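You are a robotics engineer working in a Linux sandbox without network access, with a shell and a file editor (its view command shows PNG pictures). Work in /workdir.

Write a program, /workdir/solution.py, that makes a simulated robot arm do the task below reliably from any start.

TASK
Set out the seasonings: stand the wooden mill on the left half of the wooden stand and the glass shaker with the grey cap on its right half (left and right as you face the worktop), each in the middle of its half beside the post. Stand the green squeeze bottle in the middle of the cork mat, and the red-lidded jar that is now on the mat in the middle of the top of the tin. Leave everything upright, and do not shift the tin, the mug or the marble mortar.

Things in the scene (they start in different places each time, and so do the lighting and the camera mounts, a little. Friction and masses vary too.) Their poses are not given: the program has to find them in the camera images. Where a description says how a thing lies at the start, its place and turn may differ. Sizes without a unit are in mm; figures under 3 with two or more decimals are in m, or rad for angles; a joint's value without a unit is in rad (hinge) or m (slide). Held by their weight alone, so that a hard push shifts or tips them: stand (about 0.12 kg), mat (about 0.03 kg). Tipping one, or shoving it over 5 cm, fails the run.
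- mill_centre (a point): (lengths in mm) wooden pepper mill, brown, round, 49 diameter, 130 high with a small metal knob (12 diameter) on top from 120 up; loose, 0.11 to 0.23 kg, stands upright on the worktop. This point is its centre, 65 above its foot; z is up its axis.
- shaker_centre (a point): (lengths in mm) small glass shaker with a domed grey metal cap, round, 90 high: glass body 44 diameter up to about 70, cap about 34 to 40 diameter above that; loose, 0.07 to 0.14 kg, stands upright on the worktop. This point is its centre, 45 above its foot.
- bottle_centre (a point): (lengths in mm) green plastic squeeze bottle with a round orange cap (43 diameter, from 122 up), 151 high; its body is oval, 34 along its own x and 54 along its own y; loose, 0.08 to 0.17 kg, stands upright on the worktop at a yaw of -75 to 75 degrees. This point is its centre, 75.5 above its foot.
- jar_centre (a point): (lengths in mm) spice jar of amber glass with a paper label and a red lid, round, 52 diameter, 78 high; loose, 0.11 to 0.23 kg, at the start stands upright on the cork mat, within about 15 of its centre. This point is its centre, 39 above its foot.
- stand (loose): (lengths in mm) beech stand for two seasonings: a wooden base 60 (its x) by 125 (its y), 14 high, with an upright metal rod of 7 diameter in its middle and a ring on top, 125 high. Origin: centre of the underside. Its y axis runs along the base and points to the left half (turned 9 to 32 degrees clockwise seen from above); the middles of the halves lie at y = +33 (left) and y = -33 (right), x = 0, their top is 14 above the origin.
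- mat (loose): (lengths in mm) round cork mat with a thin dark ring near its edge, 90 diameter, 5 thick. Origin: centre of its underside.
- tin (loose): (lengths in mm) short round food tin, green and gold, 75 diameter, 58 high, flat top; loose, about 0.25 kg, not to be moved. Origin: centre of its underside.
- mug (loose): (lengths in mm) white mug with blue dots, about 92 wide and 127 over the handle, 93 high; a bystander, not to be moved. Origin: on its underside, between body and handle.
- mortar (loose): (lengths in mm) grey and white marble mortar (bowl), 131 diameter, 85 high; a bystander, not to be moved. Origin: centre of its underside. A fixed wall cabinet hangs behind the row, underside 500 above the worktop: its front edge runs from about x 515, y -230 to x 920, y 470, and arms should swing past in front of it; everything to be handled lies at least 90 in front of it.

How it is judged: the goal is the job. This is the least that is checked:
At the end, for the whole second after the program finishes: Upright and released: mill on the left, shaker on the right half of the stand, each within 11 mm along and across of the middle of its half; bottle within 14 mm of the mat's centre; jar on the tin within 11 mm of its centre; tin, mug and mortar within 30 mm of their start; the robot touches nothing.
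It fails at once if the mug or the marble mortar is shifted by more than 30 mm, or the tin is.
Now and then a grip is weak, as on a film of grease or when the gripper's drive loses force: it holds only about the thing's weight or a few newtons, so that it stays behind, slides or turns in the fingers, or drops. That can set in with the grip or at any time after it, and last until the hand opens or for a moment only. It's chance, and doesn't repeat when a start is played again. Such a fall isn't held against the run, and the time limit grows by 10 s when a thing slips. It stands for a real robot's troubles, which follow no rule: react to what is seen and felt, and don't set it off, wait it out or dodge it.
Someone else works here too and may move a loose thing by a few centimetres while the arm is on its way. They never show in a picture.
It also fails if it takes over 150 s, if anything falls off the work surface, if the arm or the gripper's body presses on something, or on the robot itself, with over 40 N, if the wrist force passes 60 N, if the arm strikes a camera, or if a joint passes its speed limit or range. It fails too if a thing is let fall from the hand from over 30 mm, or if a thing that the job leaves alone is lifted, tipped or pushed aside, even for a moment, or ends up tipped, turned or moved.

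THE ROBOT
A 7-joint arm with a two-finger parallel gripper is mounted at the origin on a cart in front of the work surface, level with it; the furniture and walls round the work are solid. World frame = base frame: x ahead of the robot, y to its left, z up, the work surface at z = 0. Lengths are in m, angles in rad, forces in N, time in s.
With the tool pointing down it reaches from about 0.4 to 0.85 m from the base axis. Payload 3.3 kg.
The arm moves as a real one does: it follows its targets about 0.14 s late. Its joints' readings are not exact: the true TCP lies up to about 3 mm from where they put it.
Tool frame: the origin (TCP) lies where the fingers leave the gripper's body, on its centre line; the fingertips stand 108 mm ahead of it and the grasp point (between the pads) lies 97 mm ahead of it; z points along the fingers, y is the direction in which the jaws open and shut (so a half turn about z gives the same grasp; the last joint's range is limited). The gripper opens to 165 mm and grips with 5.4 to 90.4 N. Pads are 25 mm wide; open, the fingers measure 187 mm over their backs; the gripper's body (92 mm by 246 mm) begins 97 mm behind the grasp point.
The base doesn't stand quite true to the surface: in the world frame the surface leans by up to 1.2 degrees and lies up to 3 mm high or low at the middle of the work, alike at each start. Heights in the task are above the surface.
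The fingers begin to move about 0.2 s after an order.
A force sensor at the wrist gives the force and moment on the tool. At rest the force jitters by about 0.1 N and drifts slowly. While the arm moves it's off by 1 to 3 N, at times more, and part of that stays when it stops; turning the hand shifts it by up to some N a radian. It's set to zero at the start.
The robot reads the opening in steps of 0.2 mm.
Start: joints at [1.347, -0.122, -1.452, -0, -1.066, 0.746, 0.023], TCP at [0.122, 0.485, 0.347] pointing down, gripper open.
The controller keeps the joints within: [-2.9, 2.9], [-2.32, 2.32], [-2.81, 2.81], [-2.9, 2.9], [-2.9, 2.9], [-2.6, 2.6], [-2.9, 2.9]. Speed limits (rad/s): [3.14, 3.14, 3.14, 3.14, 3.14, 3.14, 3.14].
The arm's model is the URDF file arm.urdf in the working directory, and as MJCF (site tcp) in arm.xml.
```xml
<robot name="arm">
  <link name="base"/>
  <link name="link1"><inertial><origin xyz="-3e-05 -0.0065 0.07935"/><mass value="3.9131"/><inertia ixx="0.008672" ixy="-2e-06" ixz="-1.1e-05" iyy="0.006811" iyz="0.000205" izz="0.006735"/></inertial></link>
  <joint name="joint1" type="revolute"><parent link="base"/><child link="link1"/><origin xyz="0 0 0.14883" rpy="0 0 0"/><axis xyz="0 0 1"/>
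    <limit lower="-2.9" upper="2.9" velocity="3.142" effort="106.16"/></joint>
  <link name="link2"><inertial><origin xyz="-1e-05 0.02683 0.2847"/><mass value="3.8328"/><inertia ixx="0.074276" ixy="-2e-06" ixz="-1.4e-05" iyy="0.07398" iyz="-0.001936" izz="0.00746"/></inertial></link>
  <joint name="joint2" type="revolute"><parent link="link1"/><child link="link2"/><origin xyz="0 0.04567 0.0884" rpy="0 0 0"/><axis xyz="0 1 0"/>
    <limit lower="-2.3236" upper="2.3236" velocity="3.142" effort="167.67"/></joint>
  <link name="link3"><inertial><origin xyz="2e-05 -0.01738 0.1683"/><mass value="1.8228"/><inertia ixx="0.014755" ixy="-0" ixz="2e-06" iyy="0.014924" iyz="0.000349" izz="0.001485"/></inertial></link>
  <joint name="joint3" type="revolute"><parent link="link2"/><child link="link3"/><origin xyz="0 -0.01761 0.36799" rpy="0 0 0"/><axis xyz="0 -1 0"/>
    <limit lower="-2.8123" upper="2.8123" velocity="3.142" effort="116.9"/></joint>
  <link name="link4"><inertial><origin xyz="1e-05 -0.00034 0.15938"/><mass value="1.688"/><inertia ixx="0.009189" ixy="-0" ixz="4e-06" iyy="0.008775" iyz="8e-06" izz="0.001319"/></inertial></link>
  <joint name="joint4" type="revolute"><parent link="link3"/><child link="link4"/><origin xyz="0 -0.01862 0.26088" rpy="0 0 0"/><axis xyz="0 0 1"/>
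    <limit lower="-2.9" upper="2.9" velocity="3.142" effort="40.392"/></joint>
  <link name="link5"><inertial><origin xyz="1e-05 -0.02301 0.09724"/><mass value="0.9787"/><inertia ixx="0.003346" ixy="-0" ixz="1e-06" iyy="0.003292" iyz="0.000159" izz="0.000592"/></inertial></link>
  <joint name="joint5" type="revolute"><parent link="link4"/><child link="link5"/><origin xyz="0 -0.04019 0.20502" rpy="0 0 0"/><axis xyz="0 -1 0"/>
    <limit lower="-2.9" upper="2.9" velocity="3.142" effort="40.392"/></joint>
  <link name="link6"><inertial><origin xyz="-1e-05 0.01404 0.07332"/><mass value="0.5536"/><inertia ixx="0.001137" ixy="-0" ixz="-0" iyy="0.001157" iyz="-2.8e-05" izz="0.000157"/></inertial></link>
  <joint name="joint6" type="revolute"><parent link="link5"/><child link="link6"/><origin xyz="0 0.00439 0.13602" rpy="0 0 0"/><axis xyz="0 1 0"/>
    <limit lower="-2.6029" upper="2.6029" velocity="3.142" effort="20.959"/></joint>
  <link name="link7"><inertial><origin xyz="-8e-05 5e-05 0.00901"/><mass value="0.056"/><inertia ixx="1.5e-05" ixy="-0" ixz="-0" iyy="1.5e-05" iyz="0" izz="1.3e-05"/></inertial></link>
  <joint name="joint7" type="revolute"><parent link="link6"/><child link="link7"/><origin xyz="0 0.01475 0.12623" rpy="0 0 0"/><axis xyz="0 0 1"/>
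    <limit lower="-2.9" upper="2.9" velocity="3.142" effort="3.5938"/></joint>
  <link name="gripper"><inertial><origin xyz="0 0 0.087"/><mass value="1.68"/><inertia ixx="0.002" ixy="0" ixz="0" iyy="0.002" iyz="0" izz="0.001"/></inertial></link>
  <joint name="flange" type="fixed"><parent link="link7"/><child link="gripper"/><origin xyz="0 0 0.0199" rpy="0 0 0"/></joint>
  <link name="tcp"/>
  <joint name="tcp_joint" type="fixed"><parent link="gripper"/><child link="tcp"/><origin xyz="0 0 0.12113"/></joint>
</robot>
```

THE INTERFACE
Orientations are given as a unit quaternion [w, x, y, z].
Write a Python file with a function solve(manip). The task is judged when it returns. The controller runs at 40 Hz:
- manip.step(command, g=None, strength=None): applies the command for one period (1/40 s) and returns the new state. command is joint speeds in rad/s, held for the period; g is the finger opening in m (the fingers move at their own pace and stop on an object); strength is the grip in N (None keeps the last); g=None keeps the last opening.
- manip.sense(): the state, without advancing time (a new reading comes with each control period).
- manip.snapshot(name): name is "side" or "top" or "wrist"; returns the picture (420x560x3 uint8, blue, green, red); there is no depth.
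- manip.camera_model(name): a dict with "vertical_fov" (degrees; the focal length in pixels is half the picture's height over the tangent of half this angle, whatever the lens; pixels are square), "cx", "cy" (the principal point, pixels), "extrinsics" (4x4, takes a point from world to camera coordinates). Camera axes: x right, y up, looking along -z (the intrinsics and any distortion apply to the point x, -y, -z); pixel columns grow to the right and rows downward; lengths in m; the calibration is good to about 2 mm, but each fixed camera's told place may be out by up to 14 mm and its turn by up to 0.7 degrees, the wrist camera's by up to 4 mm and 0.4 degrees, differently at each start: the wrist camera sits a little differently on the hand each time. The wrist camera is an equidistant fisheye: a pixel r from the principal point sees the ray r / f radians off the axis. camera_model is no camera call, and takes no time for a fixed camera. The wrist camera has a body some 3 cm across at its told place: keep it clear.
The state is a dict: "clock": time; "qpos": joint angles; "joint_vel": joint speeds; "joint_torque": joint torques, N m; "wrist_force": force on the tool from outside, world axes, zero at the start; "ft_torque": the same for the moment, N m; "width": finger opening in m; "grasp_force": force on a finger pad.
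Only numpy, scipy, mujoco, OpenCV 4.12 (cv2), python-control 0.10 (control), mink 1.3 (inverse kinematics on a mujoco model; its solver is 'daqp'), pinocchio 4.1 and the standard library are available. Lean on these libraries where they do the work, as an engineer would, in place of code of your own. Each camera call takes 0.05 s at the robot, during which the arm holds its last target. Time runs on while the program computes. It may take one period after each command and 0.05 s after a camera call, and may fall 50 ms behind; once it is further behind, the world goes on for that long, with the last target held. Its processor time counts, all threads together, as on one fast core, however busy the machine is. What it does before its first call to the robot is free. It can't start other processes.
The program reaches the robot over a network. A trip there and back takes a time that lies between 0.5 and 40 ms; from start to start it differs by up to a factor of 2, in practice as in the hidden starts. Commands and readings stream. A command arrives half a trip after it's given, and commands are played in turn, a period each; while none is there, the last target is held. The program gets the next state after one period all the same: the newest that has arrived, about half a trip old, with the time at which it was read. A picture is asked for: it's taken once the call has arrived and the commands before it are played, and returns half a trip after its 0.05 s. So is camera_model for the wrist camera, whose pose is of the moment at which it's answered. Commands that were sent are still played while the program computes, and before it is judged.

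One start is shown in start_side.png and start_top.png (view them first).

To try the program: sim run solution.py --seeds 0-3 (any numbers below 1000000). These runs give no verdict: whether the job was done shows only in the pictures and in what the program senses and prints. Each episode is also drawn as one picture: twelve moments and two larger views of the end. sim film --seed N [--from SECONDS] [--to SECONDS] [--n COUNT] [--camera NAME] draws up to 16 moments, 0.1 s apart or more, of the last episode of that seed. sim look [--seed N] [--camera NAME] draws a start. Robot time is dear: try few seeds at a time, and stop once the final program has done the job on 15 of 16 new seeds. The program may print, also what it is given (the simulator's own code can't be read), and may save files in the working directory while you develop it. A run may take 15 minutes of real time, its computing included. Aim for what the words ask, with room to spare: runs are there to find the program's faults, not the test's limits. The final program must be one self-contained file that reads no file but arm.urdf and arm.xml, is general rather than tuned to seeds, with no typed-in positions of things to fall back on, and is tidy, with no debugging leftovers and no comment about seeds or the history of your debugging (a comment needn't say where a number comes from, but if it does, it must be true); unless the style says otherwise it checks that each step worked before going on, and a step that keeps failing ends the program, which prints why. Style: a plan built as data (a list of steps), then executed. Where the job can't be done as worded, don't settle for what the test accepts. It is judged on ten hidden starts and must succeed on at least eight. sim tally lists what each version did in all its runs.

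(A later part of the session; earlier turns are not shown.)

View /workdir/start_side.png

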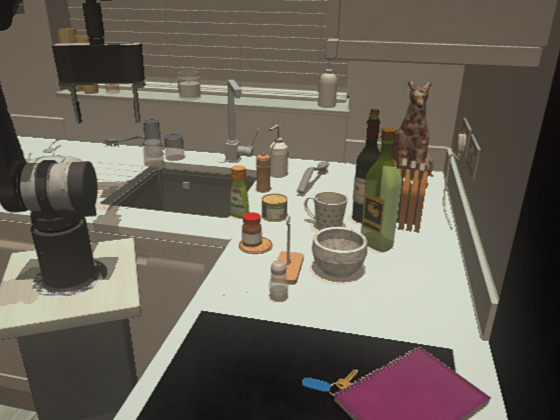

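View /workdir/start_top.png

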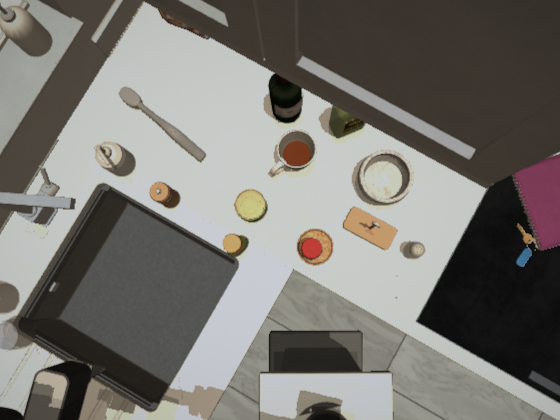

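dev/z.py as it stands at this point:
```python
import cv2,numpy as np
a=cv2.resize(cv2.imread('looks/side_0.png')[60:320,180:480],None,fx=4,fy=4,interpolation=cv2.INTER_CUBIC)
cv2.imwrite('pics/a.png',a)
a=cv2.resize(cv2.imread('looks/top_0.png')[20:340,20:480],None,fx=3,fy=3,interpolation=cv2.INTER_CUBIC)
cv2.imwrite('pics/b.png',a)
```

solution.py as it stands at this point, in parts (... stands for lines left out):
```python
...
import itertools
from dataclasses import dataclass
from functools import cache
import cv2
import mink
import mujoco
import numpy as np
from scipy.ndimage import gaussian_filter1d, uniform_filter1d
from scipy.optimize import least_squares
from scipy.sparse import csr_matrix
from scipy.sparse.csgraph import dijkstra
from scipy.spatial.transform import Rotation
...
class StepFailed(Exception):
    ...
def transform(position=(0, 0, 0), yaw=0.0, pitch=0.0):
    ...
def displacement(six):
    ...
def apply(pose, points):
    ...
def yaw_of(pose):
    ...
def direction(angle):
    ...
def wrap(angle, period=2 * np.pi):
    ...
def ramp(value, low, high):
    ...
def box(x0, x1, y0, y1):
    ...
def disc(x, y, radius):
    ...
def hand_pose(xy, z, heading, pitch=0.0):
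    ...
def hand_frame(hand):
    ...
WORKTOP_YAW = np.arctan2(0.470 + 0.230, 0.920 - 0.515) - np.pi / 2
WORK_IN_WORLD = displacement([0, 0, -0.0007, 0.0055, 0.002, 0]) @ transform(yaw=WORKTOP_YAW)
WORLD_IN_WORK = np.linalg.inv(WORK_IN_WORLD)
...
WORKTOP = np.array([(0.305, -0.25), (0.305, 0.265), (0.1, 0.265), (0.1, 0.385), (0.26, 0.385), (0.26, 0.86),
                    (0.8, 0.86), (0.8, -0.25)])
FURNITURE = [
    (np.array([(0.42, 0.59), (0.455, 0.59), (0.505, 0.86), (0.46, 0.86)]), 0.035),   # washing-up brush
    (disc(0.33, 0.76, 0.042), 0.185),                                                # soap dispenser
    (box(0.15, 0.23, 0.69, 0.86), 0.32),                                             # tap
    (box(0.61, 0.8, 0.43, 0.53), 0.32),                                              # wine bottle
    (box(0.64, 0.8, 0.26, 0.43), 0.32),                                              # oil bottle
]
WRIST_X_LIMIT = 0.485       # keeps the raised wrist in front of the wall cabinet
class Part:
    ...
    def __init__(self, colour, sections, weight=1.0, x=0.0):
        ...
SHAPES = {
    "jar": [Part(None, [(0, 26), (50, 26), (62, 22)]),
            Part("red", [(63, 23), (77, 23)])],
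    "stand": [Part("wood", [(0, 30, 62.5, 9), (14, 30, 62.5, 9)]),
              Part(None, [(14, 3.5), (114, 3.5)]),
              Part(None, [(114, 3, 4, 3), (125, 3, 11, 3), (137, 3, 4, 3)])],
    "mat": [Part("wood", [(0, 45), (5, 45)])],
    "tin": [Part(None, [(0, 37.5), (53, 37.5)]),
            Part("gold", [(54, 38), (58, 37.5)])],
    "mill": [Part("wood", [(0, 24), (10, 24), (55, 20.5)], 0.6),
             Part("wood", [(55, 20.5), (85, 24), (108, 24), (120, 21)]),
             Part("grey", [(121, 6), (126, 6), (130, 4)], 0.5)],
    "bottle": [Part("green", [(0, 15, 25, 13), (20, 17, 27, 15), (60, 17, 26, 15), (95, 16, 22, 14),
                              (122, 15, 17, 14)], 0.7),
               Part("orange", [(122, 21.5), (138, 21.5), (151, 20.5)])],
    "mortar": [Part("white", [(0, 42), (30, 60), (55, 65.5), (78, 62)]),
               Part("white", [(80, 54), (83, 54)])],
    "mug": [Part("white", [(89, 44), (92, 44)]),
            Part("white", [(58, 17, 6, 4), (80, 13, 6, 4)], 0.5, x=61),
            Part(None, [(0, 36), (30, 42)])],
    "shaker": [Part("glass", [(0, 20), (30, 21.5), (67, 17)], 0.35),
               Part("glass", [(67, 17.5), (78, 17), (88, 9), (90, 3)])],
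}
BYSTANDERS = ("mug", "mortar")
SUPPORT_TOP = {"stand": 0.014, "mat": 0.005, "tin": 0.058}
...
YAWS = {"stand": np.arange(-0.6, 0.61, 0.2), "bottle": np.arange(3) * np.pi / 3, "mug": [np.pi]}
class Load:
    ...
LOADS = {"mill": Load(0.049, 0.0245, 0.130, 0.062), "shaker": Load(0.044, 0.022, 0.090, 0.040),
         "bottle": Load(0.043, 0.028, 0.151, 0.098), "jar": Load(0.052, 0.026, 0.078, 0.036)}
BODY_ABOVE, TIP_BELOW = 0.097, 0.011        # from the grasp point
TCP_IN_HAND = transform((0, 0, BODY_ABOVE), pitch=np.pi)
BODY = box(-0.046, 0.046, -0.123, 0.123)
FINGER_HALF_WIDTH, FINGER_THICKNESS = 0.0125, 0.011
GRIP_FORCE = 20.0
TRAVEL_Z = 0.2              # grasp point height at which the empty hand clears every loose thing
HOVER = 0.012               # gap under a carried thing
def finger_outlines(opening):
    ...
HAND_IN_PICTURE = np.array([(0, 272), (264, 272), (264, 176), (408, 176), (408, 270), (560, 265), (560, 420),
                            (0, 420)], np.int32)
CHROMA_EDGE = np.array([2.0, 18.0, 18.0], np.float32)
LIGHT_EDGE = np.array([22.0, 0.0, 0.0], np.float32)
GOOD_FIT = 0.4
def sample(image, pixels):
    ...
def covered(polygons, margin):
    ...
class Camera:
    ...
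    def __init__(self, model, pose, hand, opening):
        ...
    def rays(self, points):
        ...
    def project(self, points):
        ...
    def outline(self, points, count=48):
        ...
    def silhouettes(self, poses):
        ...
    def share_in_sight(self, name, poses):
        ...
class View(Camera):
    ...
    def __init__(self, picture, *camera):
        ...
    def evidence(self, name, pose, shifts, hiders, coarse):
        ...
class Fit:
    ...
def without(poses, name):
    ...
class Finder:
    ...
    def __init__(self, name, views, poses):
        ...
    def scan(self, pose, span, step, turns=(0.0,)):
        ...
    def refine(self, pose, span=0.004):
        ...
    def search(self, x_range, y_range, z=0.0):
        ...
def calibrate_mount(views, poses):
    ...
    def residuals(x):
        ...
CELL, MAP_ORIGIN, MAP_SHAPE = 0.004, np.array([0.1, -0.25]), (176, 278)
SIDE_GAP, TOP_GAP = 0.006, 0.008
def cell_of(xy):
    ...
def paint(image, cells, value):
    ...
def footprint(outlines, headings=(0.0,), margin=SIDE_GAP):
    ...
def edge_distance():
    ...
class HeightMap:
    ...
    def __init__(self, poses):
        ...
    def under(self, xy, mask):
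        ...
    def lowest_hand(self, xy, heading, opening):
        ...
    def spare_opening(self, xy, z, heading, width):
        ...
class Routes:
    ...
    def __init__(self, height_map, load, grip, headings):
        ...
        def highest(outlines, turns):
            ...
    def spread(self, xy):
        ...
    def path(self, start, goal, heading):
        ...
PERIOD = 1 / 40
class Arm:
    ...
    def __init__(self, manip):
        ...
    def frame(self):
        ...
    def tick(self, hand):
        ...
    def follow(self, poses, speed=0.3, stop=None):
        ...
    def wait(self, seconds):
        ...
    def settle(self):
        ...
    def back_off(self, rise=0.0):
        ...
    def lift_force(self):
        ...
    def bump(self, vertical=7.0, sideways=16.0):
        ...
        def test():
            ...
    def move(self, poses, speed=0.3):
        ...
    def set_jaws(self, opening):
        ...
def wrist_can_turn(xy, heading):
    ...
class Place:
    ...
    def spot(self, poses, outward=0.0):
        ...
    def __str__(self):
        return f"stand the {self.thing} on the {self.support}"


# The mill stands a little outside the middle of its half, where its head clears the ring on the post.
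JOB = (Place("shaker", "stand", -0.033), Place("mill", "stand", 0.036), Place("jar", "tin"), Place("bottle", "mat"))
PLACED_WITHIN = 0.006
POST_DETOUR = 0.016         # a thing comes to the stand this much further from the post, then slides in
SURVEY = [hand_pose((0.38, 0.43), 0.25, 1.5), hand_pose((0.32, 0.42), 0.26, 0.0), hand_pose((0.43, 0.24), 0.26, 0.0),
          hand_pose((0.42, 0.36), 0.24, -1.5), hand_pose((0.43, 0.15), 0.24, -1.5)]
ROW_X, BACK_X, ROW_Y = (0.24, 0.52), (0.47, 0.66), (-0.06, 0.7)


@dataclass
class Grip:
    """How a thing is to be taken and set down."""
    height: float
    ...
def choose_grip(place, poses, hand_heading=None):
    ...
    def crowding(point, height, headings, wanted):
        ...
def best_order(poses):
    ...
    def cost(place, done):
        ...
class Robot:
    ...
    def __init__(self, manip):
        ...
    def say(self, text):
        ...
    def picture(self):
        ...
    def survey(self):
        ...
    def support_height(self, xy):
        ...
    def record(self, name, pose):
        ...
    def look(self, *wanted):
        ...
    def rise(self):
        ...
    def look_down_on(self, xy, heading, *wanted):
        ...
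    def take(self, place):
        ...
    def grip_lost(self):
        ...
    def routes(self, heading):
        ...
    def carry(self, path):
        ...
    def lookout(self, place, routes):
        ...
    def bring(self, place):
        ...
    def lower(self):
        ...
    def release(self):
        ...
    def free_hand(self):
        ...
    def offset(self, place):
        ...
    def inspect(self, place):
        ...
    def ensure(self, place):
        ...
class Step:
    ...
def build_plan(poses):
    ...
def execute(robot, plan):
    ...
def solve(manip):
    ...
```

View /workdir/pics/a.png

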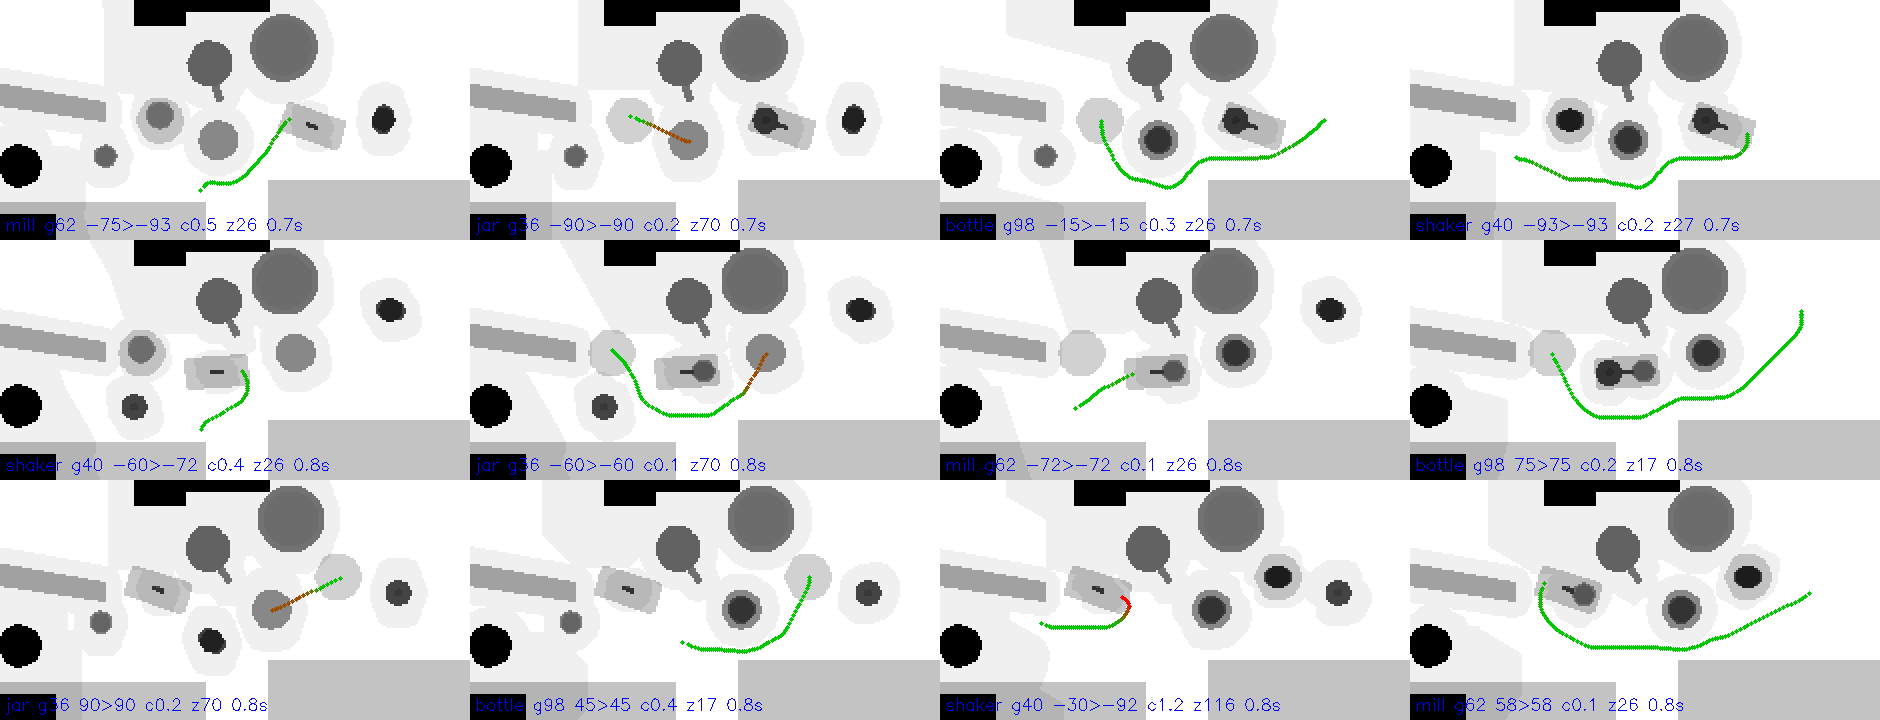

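```bash
cd /workdir; sed -i 's/ROW_X, BACK_X, ROW_Y = (0.24, 0.52)/ROW_X, BACK_X, ROW_Y = (0.26, 0.55)/' solution.py
cat > dev/run.sh <<'E'
#!/bin/bash
cd /workdir; cat solution.py dev/tail.py $2 > dev/rec.py; sim run dev/rec.py --seeds $1
E
chmod +x dev/run.sh; dev/run.sh 0-1
```

```text
seed 0: ran (91.35 s, 8.2 s of it while the program computed)
  peaks (forces smoothed over 0.04 s; joint_speed as a share of its limit): {'wrist_N': 12.24, 'joint_speed': 0.55}
  printed:
      0.0 s  survey the worktop
      8.4 s  stand the mill on the stand
     23.7 s  failed: the mill touched something on its way
     26.9 s  the mill is 22 mm from where it was expected
     40.4 s  the mill stands 0.4 mm from its spot
     40.4 s  stand the jar on the tin
     53.5 s  the jar stands 1.4 mm from its spot
     53.5 s  stand the bottle on the mat
     68.2 s  the bottle stands 1.4 mm from its spot
     68.2 s  stand the shaker on the stand
     85.3 s  the shaker stands 4.0 mm from its spot
     85.3 s  check the bottle
     87.3 s  check the jar
     88.6 s  check the mill
     89.9 s  done
     89.9 s  leave the hand clear
    rec 72780
seed 1: ran (77.93 s, 8.14 s of it while the program computed)
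  peaks (forces smoothed over 0.04 s; joint_speed as a share of its limit): {'wrist_N': 11.65, 'joint_speed': 0.66}
  printed:
      0.0 s  survey the worktop
      8.4 s  stand the shaker on the stand
     29.7 s  the shaker stands 3.4 mm from its spot
     29.7 s  stand the jar on the tin
     43.8 s  the jar stands 2.9 mm from its spot
     43.8 s  stand the mill on the stand
     56.5 s  the mill stands 1.9 mm from its spot
     56.5 s  stand the bottle on the mat
     72.4 s  the bottle stands 0.5 mm from its spot
     72.4 s  check the mill
     73.7 s  check the jar
     75.3 s  check the shaker
     76.5 s  done
     76.5 s  leave the hand clear
    rec 85050
seed 0 drawn, picture: /workdir/pics/film_7_0.png
seed 1 drawn, picture: /workdir/pics/film_7_1.png
2 run
```

View /workdir/pics/film_7_0.png

```bash
cd /workdir; cat > dev/show.py <<'E'
import sys,pickle;sys.path.insert(0,'.')
from solution import *
import solution
np.set_printoptions(precision=3,suppress=True,linewidth=170)
def load(k): return pickle.load(open(f'data/r{k}.pkl','rb'))
def view(r,p): return View(p['img'],r['model'],p['pose'],p['hand'],p['width'])
def pics(r,t0,t1,out='pics/a.png'):
    ims=[]
    for p in r['pics']:
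        if not t0<=p['t']<=t1: continue
        v=view(r,p); im=p['img'].copy(); P=p.get('after',{})
        for d,part,o,px in v.silhouettes(P):
            if part.colour:
                for q in px[::2]: cv2.circle(im,tuple(map(int,np.round(q))),1,(255,0,0),-1)
        txt=f"{p['t']:.1f} "
        for n in p['wanted']:
            f=Finder(n,[v],P).scan(P[n],0,.001); txt+=f"{n} {f.score:.2f}/{f.seen:.2f} d{np.linalg.norm(P[n][:2,3]-p['before'][n][:2,3])*1e3:.1f} "
        im=im[:310,40:520].copy(); cv2.putText(im,txt,(3,303),0,.48,(0,255,255)); ims.append(im)
    ims+= [ims[0]*0]*(-len(ims)%4)
    cv2.imwrite(out,np.vstack([np.hstack(ims[i:i+4]) for i in range(0,len(ims),4)]))
def trace(r,t0,t1,out='pics/b.png'):
    L=[l for l in r['log'] if t0<=l['clock']<=t1 and l['hand'] is not None]; t=np.array([l['clock'] for l in L]); X=(t-t0)/(t1-t0)*1800
    F=np.array([l['wrist_force'] for l in L]); H=np.array([l['hand'] for l in L])
    rows=[(F[:,2:],-4,6,'Fz',1),(F[:,:2],-10,10,'Fxy',2),(np.array([[l['width']*1e3,l['grasp_force']] for l in L]),0,70,'w,gf',10),(H[:,:3],0,.6,'xyz',.1)]
    im=np.full((1000,1800,3),255,np.uint8)
    for s in np.arange(np.ceil(t0),t1): x=int((s-t0)/(t1-t0)*1800); im[:,x]=225; cv2.putText(im,f'{s:.0f}',(x,995),0,.4,(0,0,0))
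    for k,(D,a,b,n,g) in enumerate(rows):
        Y=lambda v:250*(k+1)-250*np.clip((v-a)/(b-a),0,1)
        for v in np.arange(a,b,g): im[int(Y(v))-1]=225; cv2.putText(im,f'{v:.1f}',(0,int(Y(v))),0,.35,(0,0,0))
        cv2.putText(im,n,(40,250*k+20),0,.6,(0,0,0))
        for j in range(D.shape[1]): cv2.polylines(im,[np.c_[X,Y(D[:,j])].astype(np.int32)],False,[(0,0,255),(0,150,0),(255,0,0)][j])
    cv2.imwrite(out,im)
if __name__=='__main__':
    r=load(sys.argv[1]); a,b=map(float,sys.argv[2:4]); trace(r,a,b)
    if len(sys.argv)>4: a,b=map(float,sys.argv[4:6])
    pics(r,a,b); print(r['mount'][:3,3])
E
python dev/show.py 72780 15 41 15 100
```

View /workdir/pics/a.png

View /workdir/pics/b.png

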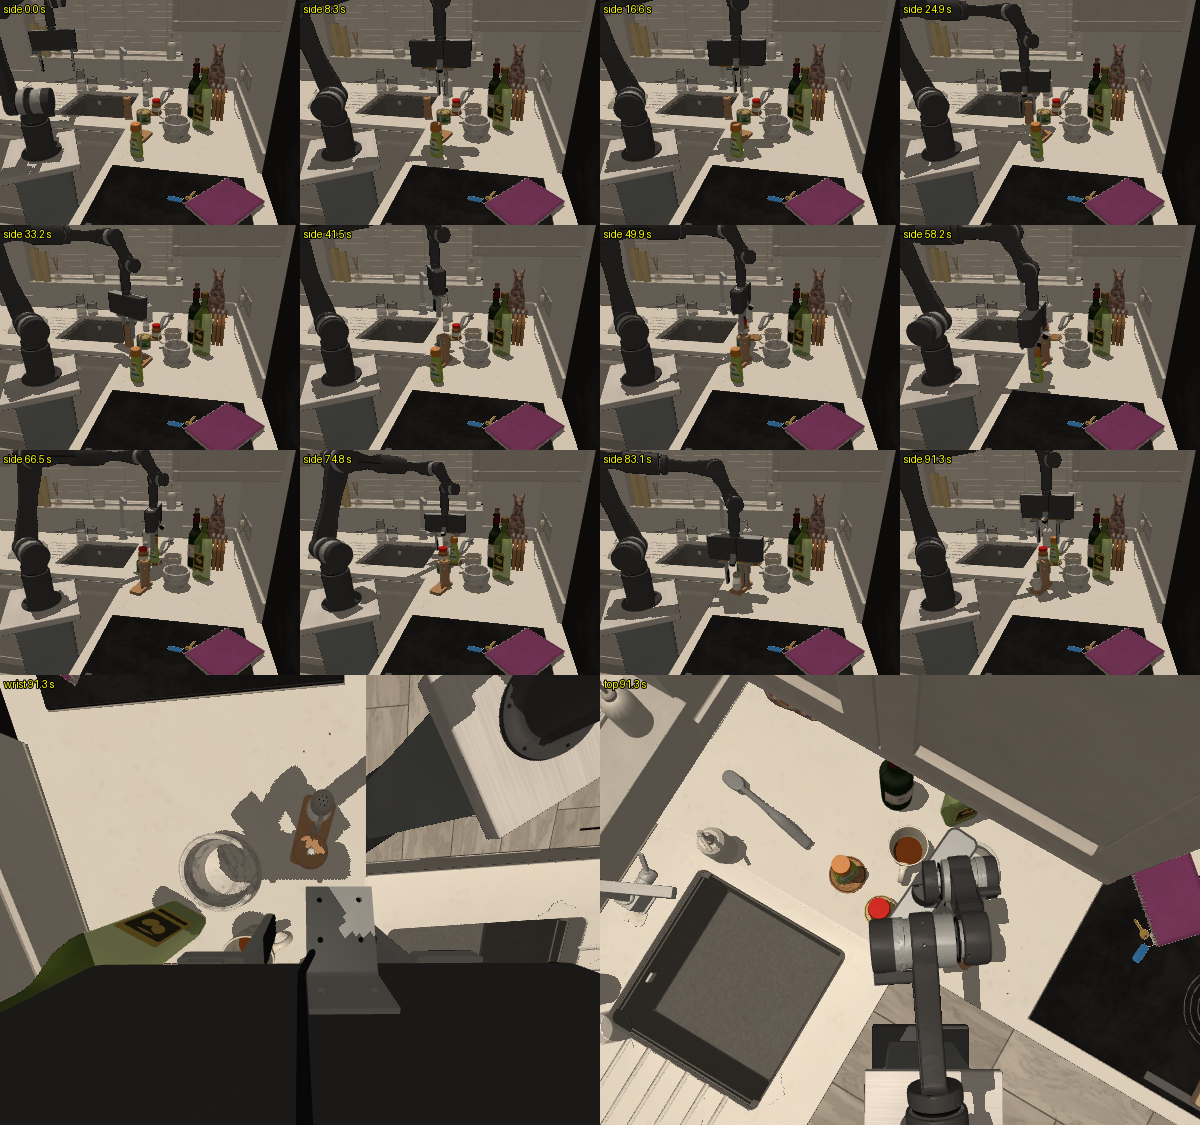

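```text
[-0.001  0.001 -0.002]
```

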